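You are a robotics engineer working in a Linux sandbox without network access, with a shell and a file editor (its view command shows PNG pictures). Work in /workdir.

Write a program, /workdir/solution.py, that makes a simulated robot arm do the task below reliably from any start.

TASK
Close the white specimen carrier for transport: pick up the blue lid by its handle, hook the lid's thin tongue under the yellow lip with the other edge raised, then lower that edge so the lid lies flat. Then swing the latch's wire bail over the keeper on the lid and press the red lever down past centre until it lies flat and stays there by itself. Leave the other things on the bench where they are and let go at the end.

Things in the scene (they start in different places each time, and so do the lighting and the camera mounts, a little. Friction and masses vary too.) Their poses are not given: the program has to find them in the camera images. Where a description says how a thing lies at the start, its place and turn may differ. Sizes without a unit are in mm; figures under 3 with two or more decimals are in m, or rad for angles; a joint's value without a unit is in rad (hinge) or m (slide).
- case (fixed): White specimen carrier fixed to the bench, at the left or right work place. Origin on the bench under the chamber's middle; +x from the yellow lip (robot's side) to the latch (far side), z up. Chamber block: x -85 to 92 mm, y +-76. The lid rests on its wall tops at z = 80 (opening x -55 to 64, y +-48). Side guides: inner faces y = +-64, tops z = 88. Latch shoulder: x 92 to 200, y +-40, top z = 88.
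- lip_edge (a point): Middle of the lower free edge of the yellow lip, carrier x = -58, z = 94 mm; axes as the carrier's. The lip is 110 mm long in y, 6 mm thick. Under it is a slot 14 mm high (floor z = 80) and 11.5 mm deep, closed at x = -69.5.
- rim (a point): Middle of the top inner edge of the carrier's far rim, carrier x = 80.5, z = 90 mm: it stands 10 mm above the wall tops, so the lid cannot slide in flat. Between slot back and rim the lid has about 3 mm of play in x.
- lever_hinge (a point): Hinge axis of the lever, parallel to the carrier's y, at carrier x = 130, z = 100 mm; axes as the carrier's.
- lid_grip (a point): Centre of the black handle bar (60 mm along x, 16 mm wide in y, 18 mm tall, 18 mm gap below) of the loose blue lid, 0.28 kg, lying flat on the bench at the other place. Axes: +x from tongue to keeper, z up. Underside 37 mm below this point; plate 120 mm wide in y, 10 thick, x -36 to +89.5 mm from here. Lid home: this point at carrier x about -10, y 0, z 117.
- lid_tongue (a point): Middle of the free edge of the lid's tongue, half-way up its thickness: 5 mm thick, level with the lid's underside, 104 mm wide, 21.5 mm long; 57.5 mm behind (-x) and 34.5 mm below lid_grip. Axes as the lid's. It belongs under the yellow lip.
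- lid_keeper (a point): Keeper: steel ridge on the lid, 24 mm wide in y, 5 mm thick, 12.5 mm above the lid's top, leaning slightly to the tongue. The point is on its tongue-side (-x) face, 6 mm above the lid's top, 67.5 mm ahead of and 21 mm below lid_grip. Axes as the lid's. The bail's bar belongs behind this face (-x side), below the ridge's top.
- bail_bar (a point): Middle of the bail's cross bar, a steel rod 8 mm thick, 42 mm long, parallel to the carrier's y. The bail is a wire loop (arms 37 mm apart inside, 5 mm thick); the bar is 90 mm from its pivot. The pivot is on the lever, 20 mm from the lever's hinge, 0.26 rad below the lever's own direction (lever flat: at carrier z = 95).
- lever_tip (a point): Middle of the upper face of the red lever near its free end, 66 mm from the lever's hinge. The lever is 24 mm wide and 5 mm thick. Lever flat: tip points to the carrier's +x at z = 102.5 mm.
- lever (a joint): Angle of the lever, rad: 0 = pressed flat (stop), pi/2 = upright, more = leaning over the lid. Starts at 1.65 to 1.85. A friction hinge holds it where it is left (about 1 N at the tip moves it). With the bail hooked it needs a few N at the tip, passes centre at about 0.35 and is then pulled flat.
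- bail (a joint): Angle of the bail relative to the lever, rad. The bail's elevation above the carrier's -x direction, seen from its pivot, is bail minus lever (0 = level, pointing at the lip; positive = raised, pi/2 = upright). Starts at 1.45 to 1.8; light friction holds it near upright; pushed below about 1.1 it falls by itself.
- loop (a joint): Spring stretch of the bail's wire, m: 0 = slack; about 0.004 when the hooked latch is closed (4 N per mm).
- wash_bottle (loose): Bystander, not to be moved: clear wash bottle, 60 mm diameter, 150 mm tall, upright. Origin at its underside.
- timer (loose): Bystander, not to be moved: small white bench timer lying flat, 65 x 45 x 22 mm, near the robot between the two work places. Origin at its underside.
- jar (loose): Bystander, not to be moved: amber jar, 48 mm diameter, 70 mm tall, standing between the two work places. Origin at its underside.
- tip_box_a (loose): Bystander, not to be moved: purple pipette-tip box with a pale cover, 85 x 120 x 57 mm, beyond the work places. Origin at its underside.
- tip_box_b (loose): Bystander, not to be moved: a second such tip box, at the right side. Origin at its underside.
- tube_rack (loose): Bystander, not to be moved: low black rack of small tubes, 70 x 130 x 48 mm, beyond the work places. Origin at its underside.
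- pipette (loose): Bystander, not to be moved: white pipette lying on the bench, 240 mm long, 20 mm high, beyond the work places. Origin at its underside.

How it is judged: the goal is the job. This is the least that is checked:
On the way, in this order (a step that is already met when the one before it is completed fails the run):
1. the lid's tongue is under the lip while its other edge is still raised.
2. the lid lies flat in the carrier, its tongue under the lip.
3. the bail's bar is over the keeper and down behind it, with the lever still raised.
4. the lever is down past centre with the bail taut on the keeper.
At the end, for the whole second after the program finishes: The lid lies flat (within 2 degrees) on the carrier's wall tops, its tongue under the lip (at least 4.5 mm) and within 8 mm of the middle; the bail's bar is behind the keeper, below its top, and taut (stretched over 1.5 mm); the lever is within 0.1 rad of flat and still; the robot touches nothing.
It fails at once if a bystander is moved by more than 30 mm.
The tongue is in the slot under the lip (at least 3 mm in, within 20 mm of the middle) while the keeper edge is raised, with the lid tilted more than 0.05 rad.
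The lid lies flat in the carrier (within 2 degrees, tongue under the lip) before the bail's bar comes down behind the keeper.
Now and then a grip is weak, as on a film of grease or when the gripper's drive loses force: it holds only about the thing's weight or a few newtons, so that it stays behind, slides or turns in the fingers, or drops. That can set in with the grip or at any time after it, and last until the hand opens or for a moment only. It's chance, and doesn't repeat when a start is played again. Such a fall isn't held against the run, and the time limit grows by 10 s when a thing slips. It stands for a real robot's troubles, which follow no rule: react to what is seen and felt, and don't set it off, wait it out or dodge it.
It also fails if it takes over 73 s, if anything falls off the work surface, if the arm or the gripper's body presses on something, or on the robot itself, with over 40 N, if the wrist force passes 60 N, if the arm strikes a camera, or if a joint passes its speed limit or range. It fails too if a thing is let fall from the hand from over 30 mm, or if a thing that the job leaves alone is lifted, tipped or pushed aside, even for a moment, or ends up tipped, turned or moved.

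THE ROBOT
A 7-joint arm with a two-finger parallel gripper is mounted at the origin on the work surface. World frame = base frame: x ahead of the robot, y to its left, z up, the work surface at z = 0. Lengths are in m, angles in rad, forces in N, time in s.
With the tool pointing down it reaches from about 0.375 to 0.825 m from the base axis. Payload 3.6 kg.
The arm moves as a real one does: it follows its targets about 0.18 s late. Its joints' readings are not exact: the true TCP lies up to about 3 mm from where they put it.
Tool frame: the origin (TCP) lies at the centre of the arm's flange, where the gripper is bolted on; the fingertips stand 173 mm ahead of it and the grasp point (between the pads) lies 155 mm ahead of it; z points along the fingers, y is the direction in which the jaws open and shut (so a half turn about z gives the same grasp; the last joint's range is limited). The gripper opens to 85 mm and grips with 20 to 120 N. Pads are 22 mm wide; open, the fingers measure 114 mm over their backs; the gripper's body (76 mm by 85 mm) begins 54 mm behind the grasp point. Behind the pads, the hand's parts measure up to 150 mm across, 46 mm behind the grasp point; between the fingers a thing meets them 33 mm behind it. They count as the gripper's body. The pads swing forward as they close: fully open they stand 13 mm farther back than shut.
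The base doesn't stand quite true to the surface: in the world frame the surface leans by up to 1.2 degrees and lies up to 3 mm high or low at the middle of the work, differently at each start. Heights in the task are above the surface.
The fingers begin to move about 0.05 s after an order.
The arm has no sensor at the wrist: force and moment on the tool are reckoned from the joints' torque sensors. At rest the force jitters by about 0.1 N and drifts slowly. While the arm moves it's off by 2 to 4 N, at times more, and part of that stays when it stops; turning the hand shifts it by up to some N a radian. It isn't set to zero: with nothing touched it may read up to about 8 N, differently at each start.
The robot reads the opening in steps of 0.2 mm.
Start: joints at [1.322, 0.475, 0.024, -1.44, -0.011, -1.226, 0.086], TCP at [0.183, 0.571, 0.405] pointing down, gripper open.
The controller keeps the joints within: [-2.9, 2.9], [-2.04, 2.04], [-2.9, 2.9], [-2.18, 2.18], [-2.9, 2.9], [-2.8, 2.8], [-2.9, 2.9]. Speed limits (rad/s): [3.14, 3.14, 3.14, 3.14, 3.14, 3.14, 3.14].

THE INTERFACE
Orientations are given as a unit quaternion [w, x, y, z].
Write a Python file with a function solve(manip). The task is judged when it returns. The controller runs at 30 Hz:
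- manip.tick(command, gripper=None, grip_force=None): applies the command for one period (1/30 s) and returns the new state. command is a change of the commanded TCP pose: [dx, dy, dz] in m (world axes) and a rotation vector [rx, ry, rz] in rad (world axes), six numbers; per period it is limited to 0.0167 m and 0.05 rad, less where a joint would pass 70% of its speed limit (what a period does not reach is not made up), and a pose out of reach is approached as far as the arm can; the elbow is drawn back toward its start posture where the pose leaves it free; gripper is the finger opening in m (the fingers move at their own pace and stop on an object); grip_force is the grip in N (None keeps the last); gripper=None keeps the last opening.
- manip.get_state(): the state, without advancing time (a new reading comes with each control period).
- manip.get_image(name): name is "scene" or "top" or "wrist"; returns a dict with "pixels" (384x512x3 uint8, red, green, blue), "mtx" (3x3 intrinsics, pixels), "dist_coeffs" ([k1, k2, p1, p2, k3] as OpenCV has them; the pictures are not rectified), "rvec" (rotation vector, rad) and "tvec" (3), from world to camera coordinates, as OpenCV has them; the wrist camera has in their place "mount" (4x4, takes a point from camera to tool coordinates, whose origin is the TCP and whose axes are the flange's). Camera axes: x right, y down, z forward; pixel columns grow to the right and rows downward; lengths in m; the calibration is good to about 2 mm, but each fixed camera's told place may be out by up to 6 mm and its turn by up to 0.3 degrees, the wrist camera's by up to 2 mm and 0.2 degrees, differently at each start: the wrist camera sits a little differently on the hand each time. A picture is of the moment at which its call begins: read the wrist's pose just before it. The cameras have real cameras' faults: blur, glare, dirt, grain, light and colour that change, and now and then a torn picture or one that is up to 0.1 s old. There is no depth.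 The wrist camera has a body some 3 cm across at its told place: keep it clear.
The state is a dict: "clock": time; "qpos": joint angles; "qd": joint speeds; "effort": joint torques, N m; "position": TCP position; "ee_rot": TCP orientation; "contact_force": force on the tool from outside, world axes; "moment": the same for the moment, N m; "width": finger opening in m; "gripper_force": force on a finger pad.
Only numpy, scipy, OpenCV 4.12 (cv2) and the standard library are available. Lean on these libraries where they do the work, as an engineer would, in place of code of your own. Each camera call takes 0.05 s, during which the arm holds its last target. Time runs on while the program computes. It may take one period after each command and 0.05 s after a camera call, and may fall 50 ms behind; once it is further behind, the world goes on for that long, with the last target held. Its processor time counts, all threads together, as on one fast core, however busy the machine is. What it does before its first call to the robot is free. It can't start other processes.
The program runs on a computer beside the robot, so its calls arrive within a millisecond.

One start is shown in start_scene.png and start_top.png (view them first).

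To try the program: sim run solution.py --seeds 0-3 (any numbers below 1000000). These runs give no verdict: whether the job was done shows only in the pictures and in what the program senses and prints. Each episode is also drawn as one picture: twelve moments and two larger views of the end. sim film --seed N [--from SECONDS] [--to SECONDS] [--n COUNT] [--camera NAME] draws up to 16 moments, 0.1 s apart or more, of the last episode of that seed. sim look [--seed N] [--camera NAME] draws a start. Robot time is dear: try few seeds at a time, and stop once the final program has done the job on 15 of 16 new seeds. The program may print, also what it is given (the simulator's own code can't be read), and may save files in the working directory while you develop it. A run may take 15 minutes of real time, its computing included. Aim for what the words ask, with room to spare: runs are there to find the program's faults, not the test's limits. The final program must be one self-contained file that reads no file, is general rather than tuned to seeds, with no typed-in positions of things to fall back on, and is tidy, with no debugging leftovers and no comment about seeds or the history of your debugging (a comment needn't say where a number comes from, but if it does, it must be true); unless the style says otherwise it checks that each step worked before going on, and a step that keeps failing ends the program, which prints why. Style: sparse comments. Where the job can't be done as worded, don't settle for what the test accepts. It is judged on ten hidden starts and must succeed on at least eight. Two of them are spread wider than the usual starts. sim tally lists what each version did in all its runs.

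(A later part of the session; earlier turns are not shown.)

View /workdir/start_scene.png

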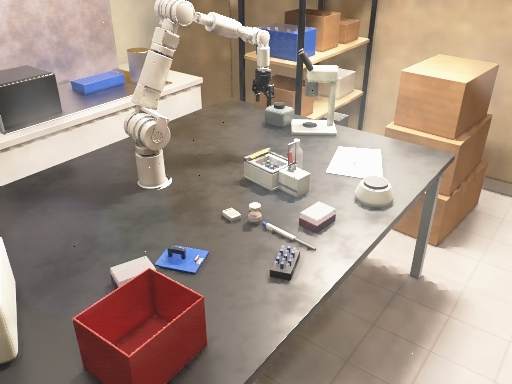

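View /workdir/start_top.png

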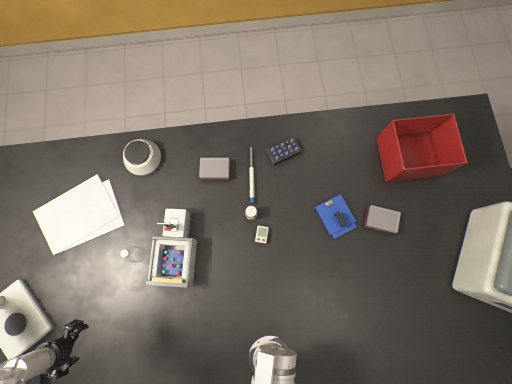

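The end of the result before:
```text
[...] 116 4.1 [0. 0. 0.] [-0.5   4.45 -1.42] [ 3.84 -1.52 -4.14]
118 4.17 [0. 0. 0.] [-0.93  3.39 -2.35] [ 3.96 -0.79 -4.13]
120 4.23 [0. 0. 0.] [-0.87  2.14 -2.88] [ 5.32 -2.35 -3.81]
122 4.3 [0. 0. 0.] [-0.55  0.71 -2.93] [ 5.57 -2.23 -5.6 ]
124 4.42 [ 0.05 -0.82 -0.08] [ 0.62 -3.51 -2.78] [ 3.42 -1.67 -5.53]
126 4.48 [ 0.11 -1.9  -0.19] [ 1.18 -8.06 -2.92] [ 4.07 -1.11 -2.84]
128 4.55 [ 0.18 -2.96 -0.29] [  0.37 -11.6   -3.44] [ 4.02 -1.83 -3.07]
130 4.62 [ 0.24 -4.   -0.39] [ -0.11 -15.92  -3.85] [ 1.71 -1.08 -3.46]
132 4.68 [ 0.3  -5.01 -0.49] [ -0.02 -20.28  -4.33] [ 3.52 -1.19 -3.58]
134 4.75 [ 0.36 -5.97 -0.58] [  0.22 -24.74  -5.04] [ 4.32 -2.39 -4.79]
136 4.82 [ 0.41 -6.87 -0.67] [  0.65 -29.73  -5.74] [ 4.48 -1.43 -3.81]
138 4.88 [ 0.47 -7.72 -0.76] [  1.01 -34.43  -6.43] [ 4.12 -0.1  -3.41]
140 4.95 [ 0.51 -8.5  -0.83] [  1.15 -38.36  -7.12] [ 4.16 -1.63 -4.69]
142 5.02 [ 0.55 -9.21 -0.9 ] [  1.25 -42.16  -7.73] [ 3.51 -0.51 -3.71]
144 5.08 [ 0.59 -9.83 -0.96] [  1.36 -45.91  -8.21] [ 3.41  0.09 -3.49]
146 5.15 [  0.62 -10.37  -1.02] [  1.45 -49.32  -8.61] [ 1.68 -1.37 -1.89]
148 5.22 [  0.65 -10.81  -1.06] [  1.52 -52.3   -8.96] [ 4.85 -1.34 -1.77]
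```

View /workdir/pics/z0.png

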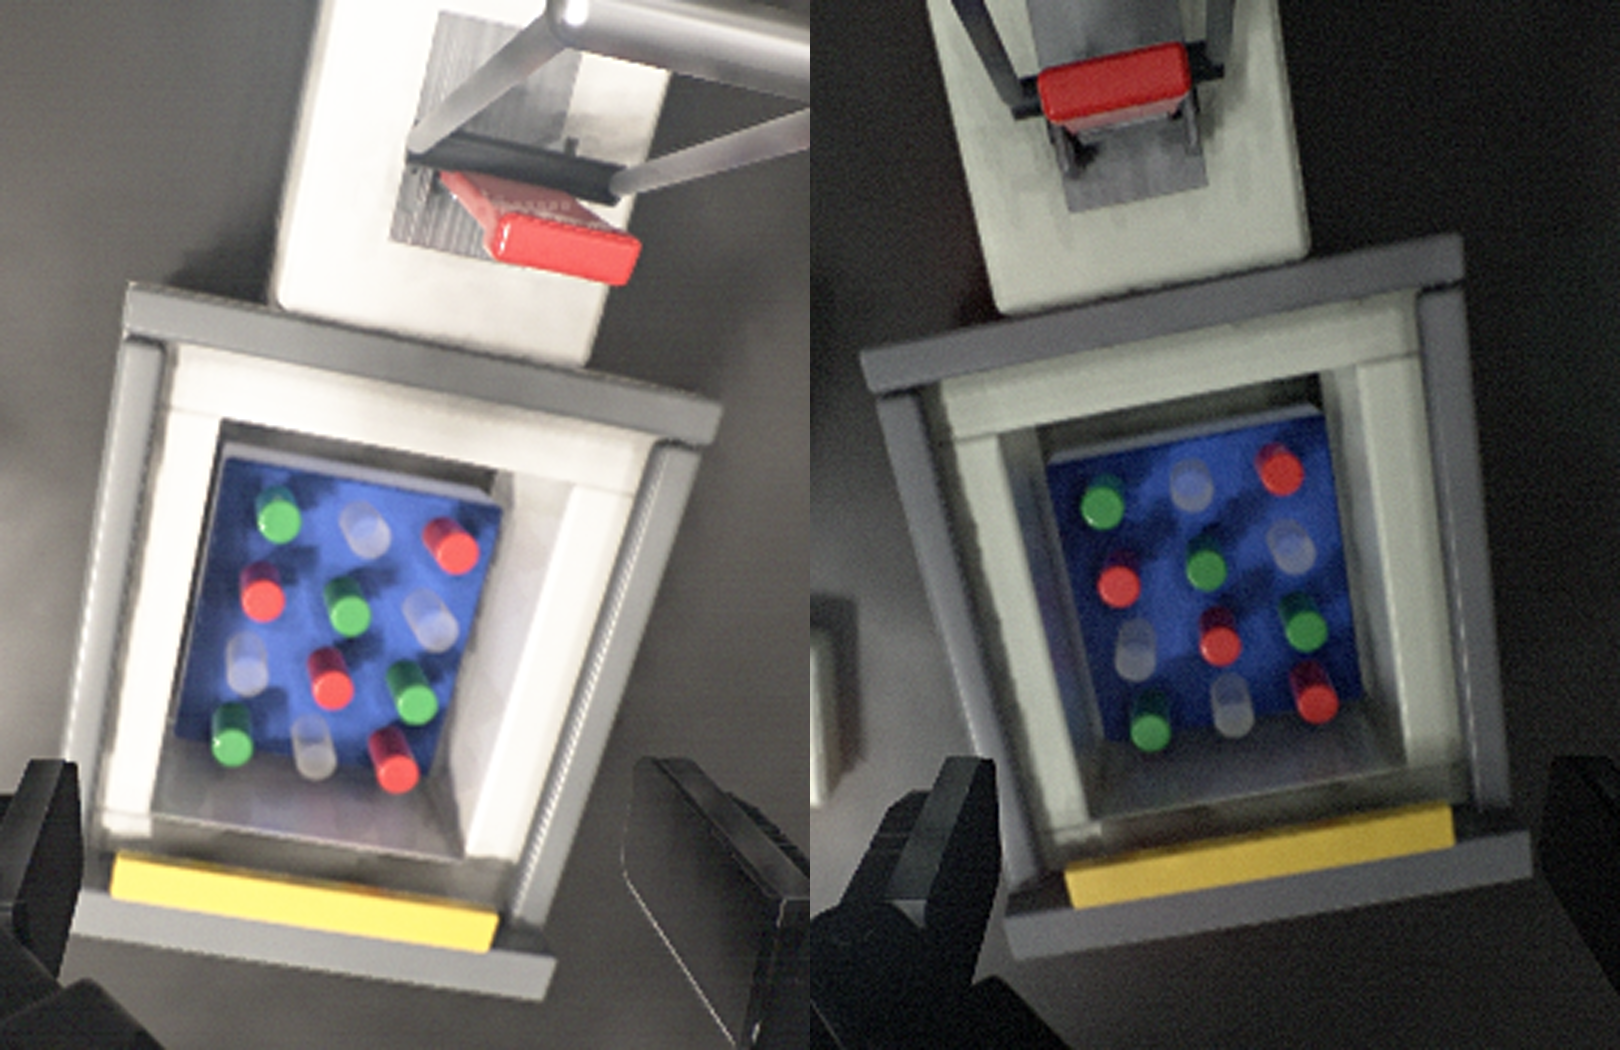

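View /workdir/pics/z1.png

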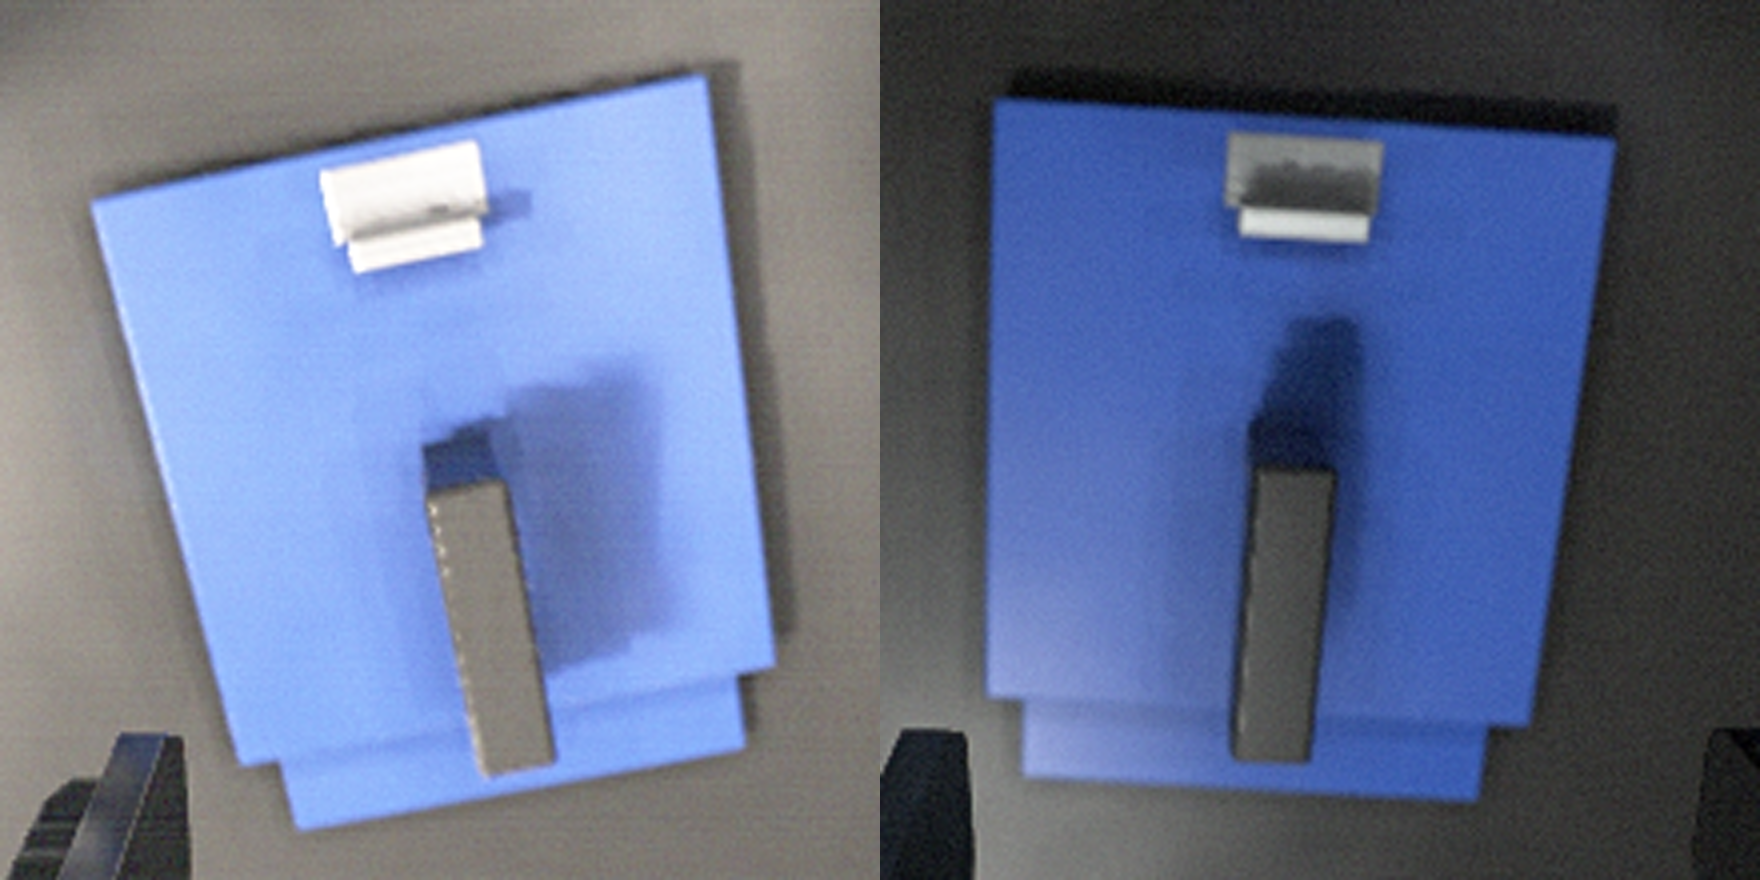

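```bash
cd /workdir; cat > dev/vis.py <<'E'
import cv2
import numpy as np
from scipy.ndimage import map_coordinates, gaussian_filter1d
from scipy.spatial.transform import Rotation

MM = 1e-3

def frame(p=(0, 0, 0), rotvec=(0, 0, 0)):
    T = np.eye(4)
    T[:3, :3] = cv2.Rodrigues(np.array(rotvec, float))[0]
    T[:3, 3] = p
    return T
def apply(T, pts):
    return np.asarray(pts) @ T[:3, :3].T + T[:3, 3]
inv=np.linalg.inv
def tcp_pose(s):
    return frame(s["position"], Rotation.from_quat(s["ee_rot"], scalar_first=True).as_rotvec())

class View:
    def __init__(self, image, tcp=None):
        self.K, self.dist = image["mtx"], image["dist_coeffs"]
        self.tcp = tcp
        self.pose = tcp @ image["mount"] if "mount" in image else inv(frame(image["tvec"], image["rvec"]))
        self.rgb=image['pixels']
        rgb = cv2.GaussianBlur(image["pixels"].astype(np.float32), (0, 0), 0.8)
        r, g, b = cv2.split(rgb)
        self.ch = {"grey": (r + g + b) / 3, "blue": b - r, "yellow": (r + g) / 2 - b, "red": r - g}
    def project(self, T, pts):
        c = apply(inv(self.pose) @ T, pts).reshape(-1,3)
        x=c[:,:2]/c[:,2:]
        k1,k2,p1,p2,k3=self.dist
        r2=np.minimum((x*x).sum(1),1.5)
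        u,v=x.T
        d=x*(1+r2*(k1+r2*(k2+r2*k3)))[:,None]+np.c_[2*p1*u*v+p2*(r2+2*u*u),p1*(r2+2*v*v)+2*p2*u*v]
        return d*self.K[[0,1],[0,1]]+self.K[:2,2]
    def on_plane(self, uv, z):
        n = cv2.undistortPoints(np.array(uv, float).reshape(-1, 1, 2), self.K, self.dist).reshape(-1, 2)
        rays = np.c_[n, np.ones(len(n))] @ self.pose[:3, :3].T
        eye = self.pose[:3, 3]
        return eye + rays * ((z - eye[2]) / rays[:, 2])[:, None]
E
cat > dev/rect.py <<'E'
import sys; sys.path.insert(0,'dev')
from vis import *
import pickle
from scipy.optimize import least_squares
a=pickle.load(open('data/p1_13021113.pkl','rb')); b=pickle.load(open('data/p1_13021012.pkl','rb'))
out=[]
for w,x0,pts,g in ((a['w'][1],180,[(222,420),(160,820),(467,858),(112,892),(117,853),(499,913),(165,345),(655,443)],1),(b['w'][3],140,[(1001-810,435),(1085-810,822),(1408-810,768),(1072-810,908),(1065-810,870),(1451-810,805),(918-810,385),(1420-810,290)],3)):
    v=View(w[1],tcp_pose(w[0]))
    uv=(np.array(pts)+.5)/3-.5+[x0,0]
    P=np.array([(64,48,80),(-55,48,80),(-55,-48,80),(-69.5,55,100),(-58,55,94),(-58,-55,94),(80.5,64,90),(80.5,-64,90)])*MM
    c=v.on_plane(uv,.08).mean(0); c[2]=0
    r=least_squares(lambda x:(v.project(frame(x[:3],x[3:]),P)-uv).ravel(),np.r_[c,0,0,0]); print(r.x,r.fun.round(1))
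    T=frame(r.x[:3],r.x[3:])
    for z in (.088,.1):
        X,Y=np.meshgrid(np.arange(170,-95,-.25),np.arange(90,-90,-.25),indexing='ij')
        q=v.project(T,np.c_[X.ravel()*MM,Y.ravel()*MM,np.full(X.size,z)]).reshape(*X.shape,2).astype(np.float32)
        im=cv2.remap(np.clip(v.rgb*float(g),0,255).astype(np.uint8),q[...,0],q[...,1],cv2.INTER_CUBIC)
        for x in range(-90,170,10): cv2.line(im,(0,(170-x)*4),(720,(170-x)*4),(0,255,0),1) if x in(-80,-70,90,80) else None
        for y in (-70,70,40,-40): cv2.line(im,((90-y)*4,0),((90-y)*4,1100),(0,255,0),1)
        out.append(im)
cv2.imwrite('pics/z0.png',np.hstack([out[0],out[1],out[3]])[...,::-1])
E
python3 dev/rect.py
```

View /workdir/pics/z0.png

```text
[ 0.39362879  0.2623392   0.00315084 -0.00294695  0.05129119 -0.1782014 ] [-0.8  0.4 -2.7 -0.5 -0.5  3.2  0.6  1.1  1.6 -1.6 -0.4 -2.2  0.8  1.2
  1.  -1.6]
[ 0.52268547 -0.14763213  0.00185549  0.00692986  0.03658373  0.1784162 ] [-0.4 -0.5  1.7  1.4  0.3  1.6 -0.3  0.9 -0.1 -1.9 -1.3 -1.4 -0.3  0.1
  0.4  0. ]
```

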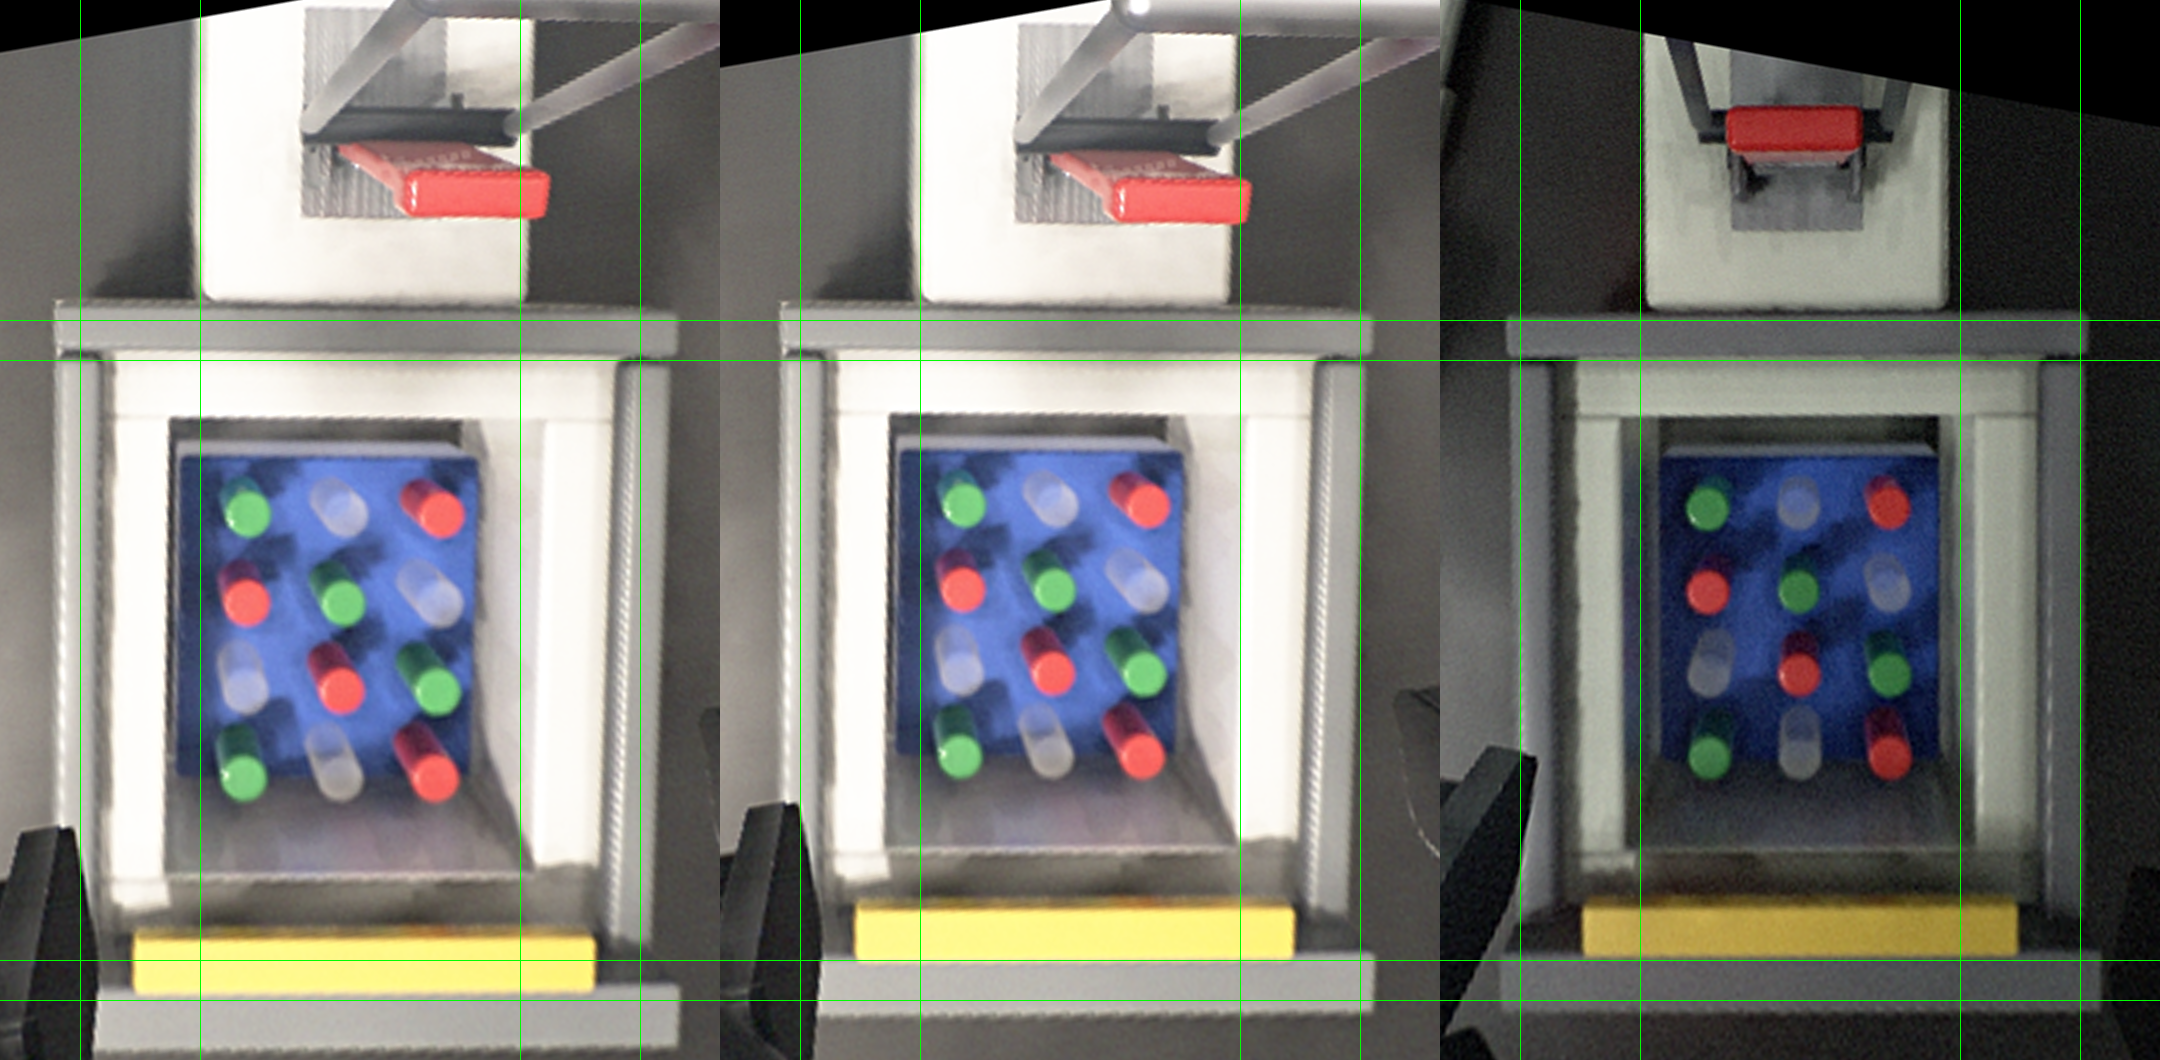

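```bash
cd /workdir; cat >> dev/vis.py <<'E'
    def sample(self, channel, uv):
        uv = np.asarray(uv, np.float32)
        return cv2.remap(self.ch[channel], uv[..., 0], uv[..., 1], cv2.INTER_LINEAR, borderMode=cv2.BORDER_REPLICATE)

# ---- coarse search
def paint(boxes, yaw, cell, half, centre):
    n=int(half/cell); s=3
    g=(np.arange((2*n+1)*s)-((2*n+1)*s-1)/2)*cell/s
    X,Y=np.meshgrid(g,g,indexing='ij')
    x=np.cos(yaw)*X+np.sin(yaw)*Y+centre; y=-np.sin(yaw)*X+np.cos(yaw)*Y
    out=np.zeros(X.shape+(len(boxes[0][3]),),np.float32)
    for x0,x1,w,val in boxes: out[(x>x0)&(x<x1)&(abs(y)<w)]=val
    return cv2.resize(out,(2*n+1,2*n+1),interpolation=cv2.INTER_AREA)
class Pattern:
    CELL=4
    def __init__(self, channels, gains, boxes, centre, half, z):
        self.channels,self.gains,self.centre,self.z=channels,gains,centre*MM,z*MM
        self.yaws=np.radians(np.arange(-180,180,7.5))
        self.t=[paint(boxes,a,self.CELL,half,centre) for a in self.yaws]
    def find(self, view, lo, hi, base=0.0, max_yaw=np.pi):
        c=self.CELL*MM; n=len(self.t[0])//2
        X,Y=np.meshgrid(np.arange(lo[0]-n*c,hi[0]+n*c,c),np.arange(lo[1]-n*c,hi[1]+n*c,c),indexing='ij')
        uv=view.project(np.eye(4),np.c_[X.ravel(),Y.ravel(),np.full(X.size,base+self.z)]).reshape(*X.shape,2)
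        plan=cv2.merge([g*np.maximum(view.sample(ch,uv),0) for ch,g in zip(self.channels,self.gains)])
        plan+=np.random.default_rng(0).normal(0,.03*plan.max(),plan.shape).astype(np.float32)
        best=(-1,None)
        for yaw,t in zip(self.yaws,self.t):
            if abs(yaw)>max_yaw: continue
            _,score,_,(j,i)=cv2.minMaxLoc(cv2.matchTemplate(plan,t,cv2.TM_CCOEFF_NORMED))
            if score>best[0]: best=(score,frame((X[i+n,0],Y[0,j+n],base),(0,0,yaw))@frame((-self.centre,0,0)))
        return best
CARRIER_PATTERN=Pattern(("grey","blue","yellow"),(1,1.5,2),[(-85,92,76,(.5,0,0)),(-69,80,64,(.8,0,0)),(-50,64,44,(.3,0,0)),(-35,50,34,(.3,.5,0)),(-70,-57,55,(.7,0,1)),(92,200,40,(.8,0,0)),(112,165,16,(.4,0,0))],50,165,88)
LID_PATTERN=Pattern(("blue",),(1,),[(-36,89.5,60,(1,)),(-57.5,-36,52,(1,)),(-30,30,8,(0,)),(67,85,13,(0,))],16,104,10)

# ---- edges
def edge(a,b,n,out,channel,sign,drop=0):
    """points, outward normal..."""
    p=np.linspace(a,b,n)*MM
    t=np.subtract(b,a)/np.linalg.norm(np.subtract(b,a))
    return dict(p=p,t=t,out=np.array(out,float),ch=channel,sign=sign,drop=drop*MM)
def along_y(x,z,y0,y1,side,ch,sign,drop=0): return edge((x,y0,z),(x,y1,z),max(3,int(abs(y1-y0)/5)),(side,0,0),ch,sign,drop)
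def along_x(y,z,x0,x1,side,ch,sign,drop=0): return edge((x0,y,z),(x1,y,z),max(3,int(abs(x1-x0)/5)),(0,side,0),ch,sign,drop)
LID_EDGES=[along_y(89.5,-27,-56,56,1,"blue",-1,10),along_y(-57.5,-32,-48,48,-1,"blue",-1,5)]
for s in (1,-1):
    LID_EDGES+=[along_x(60*s,-27,-32,86,s,"blue",-1,10),along_x(52*s,-32,-55,-44,s,"blue",-1,5),along_x(8*s,9,-26,26,s,"blue",1,18)]
CARRIER_EDGES=[along_y(-58,100,-50,50,1,"yellow",-1),along_y(-69.5,100,-50,50,-1,"yellow",-1),along_y(80.5,90,-58,58,-1,"grey",1,10),along_y(64,80,-44,44,-1,"grey",-1),along_y(92,90,-34,34,1,"grey",1),along_y(-85,100,-70,70,-1,"grey",0)]
for s in (1,-1):
    CARRIER_EDGES+=[along_x(55*s,100,-67,-60,s,"yellow",-1),along_x(48*s,80,-40,60,-s,"grey",-1),along_x(64*s,88,-40,72,-s,"grey",1,8),along_x(76*s,88,-50,72,s,"grey",0),along_x(40*s,88,100,150,s,"grey",-1)]

def measure(view,T,edges,reach):
    eye=apply(inv(T),view.pose[:3,3])
    steps=np.arange(-reach-1,reach+1.1,.5)
    res=[]
    for k,e in enumerate(edges):
        p=e['p']-[0,0,e['drop']*((eye-e['p'][0])@e['out']>0)]
        uv,ut,uo=np.split(view.project(T,np.vstack([p,p+e['t']*MM,p+e['out']*MM])),3)
        t=ut-uv; t/=np.linalg.norm(t,axis=1)[:,None]
        n=t[:,::-1]*[1,-1]; n*=np.sign(((uo-uv)*n).sum(1))[:,None]
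        line=uv[:,None]+steps[:,None]*n[:,None]
        prof=sum(view.sample(e['ch'],line+a*t[:,None]) for a in (-1.5,0,1.5))/3
        g=np.gradient(prof,axis=1)*2
        g=g*e['sign'] if e['sign'] else abs(g)
        i=1+np.argmax(g[:,1:-1]*np.exp(-.5*(steps[1:-1]/reach)**2),axis=1); r=np.arange(len(p))
        a,b,c=g[r,i-1],g[r,i],g[r,i+1]
        off=steps[i]+.5*np.clip(.5*(a-c)/np.minimum(a-2*b+c,-1e-6),-1,1)
        inside=(uv>4).all(1)&(uv<[507,379]).all(1)
        res.append((p,n,uv+off[:,None]*n,b,inside,np.full(len(p),k),off))
    return [np.concatenate(x) for x in zip(*res)]
def fit(view,T,edges,reaches=(12,8,5,3,3),level=None):
    for reach in reaches:
        p,n,q,g,inside,k,_=measure(view,T,edges,reach)
        strong=np.clip(g/(.5*np.median(g[inside])+1e-6),0,1)**2*inside
        for it in range(4):
            uv=view.project(T,p); r=((q-uv)*n).sum(1)
            J=np.stack([((view.project(T@frame(d[:3],d[3:]),p)-uv)*n).sum(1) for d in np.eye(6)*1e-4],1)*1e4
            w=strong/(1+(r/(reach/4))**2)**2
            H=J.T@(J*w[:,None])+np.diag([1e4]*3+[100]*3); b=J.T@(w*r)
            if level:
                H[3,3]+=level; H[4,4]+=level; b[3]-=level*T[2,1]; b[4]+=level*T[2,0]
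            d=np.linalg.solve(H,b); T=T@frame(d[:3],d[3:])
    good=(abs(r)<1.5)&(strong>.3)
    return T,good.sum()/max(inside.sum(),1),(p,q,r,k,strong)
def draw(view,T,info,s=2):
    im=cv2.resize(np.clip(view.rgb*(200/max(np.percentile(view.rgb,97),30)),0,255).astype(np.uint8),None,fx=s,fy=s,interpolation=cv2.INTER_CUBIC)
    p,q,r,k,st=info
    for a,rr,ss in zip(view.project(T,p),r,st):
        cv2.circle(im,tuple(np.round((a+.5)*s-.5).astype(int)),1,(0,255,0) if abs(rr)<1.5 and ss>.3 else (255,0,0),-1)
    return im[...,::-1]
def fmt(T): return np.r_[T[:3,3]*1e3,np.degrees(Rotation.from_matrix(T[:3,:3]).as_euler('ZYX'))].round(1)
E
cat > dev/t1.py <<'E'
import sys; sys.path.insert(0,'dev')
from vis import *
import pickle,time
cv2.setNumThreads(1)
np.set_printoptions(precision=2,suppress=True,linewidth=180)
ims=[]
for f,ci in (('data/p1_13021113.pkl',(0,1,2)),('data/p1_13021012.pkl',(2,3,4))):
    d=pickle.load(open(f,'rb')); top=View(d['top']); t=time.time()
    sc,C=CARRIER_PATTERN.find(top,(.3,-.5),(.8,.5),max_yaw=1.3); t1=time.time(); sl,L=LID_PATTERN.find(top,(.3,-.5),(.8,.5))
    print(sc,fmt(C),sl,fmt(L),t1-t,time.time()-t1)
    for i,(s,im) in enumerate(d['w']):
        v=View(im,tcp_pose(s)); t=time.time()
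        if i in ci:
            sc,T=CARRIER_PATTERN.find(v,C[:2,3]-0.0,C[:2,3]+.1,max_yaw=1.3); T,q,info=fit(v,T,CARRIER_EDGES,level=1e4)
        else:
            sc,T=LID_PATTERN.find(v,L[:2,3]-.05,L[:2,3]+.05); T,q,info=fit(v,T@frame((0,0,.037)),LID_EDGES)
        print(i,round(sc,2),round(q,2),fmt(T),round(time.time()-t,3),np.array([np.median(info[2][info[3]==k]) for k in range(info[3].max()+1)]).round(1))
        ims.append(draw(v,T,info)[:,200:900])
cv2.imwrite('pics/z0.png',np.vstack([np.hstack([ims[0],ims[1],ims[4]]),np.hstack([ims[7],ims[8],ims[6]])]))
E
python3 dev/t1.py
```

View /workdir/pics/z0.png

```text
0.7968907952308655 [406.4 258.5   0.   -7.5   0.    0. ] 0.9309604167938232 [ 564.1 -222.1    0.     7.5    0.     0. ] 0.10893988609313965 0.03407144546508789
0 0.65 0.83 [398.1 263.5   4.9 -10.5   0.8   0.1] 0.057 [ 0.9  1.4 -0.2  0.6  0.9  0.1  1.3 -0.3  1.  -0.2  2.9 -0.3  1.3 -0.3 -1.3 -0.4]
1 0.6 0.65 [397.9 264.3   4.4 -10.9   1.3   0.9] 0.054 [ 0.2  2.  -0.2  0.5  1.6  0.2  0.5  0.1  2.9 -1.5  3.6  0.5  0.1 -1.8 -0.4  0. ]
2 0.54 0.68 [395.6 265.1   4.  -10.7   0.9   0.7] 0.054 [ 2.   1.  -2.  -0.1  3.2  0.   1.2  0.1  0.2  0.1  0.7  0.8  0.7 -1.4 -0.2 -0.1]
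3 0.93 1.0 [ 557.9 -221.    40.2   10.8   -0.1    0.8] 0.033 [-0.   0.  -0.   0.1 -0.7  0.   0.1 -0.3]
4 0.92 1.0 [ 557.6 -222.3   39.7   10.7   -0.1    1.3] 0.034 [ 0.   0.   0.   0.1 -0.3 -0.   0.3 -1.1]
0.7563347816467285 [ 522.4 -138.5    0.     7.5    0.     0. ] 0.9416194558143616 [448.1 298.1   0.   -7.5   0.    0. ] 0.10680580139160156 0.03148794174194336
0 0.93 0.99 [449.8 291.9  40.1  -3.9   1.6  -0.3] 0.034 [ 0.   0.  -0.   0.  -1.2 -0.   0.2 -0.1]
1 0.92 0.96 [450.3 291.1  39.8  -4.    1.5  -0.4] 0.034 [ 0.   0.  -0.   0.1 -1.5 -0.1  0.1 -0.1]
2 0.57 0.91 [ 525.1 -146.8    0.3   10.6    0.9    0.1] 0.056 [ 0.2  1.   0.  -0.1  1.3  0.1  0.  -0.5  3.5 -0.3 -0.3  0.1 -0.  -0.3 -0.7 -0.2]
3 0.53 0.86 [ 524.6 -147.5    0.8   10.5    1.1    0.2] 0.056 [-0.   1.1  0.  -0.1  1.4 -0.  -0.1 -0.5  4.  -1.  -0.4 -0.1  0.  -0.5 -1.1 -0.4]
4 0.43 0.87 [ 524.1 -146.5    0.9   10.6    1.3    0.3] 0.056 [ 0.2  0.7 -0.4  0.3  2.   0.1 -0.2 -0.4  3.1 -1.  -0.3  0.1  0.  -0.3 -0.4 -0.1]
```

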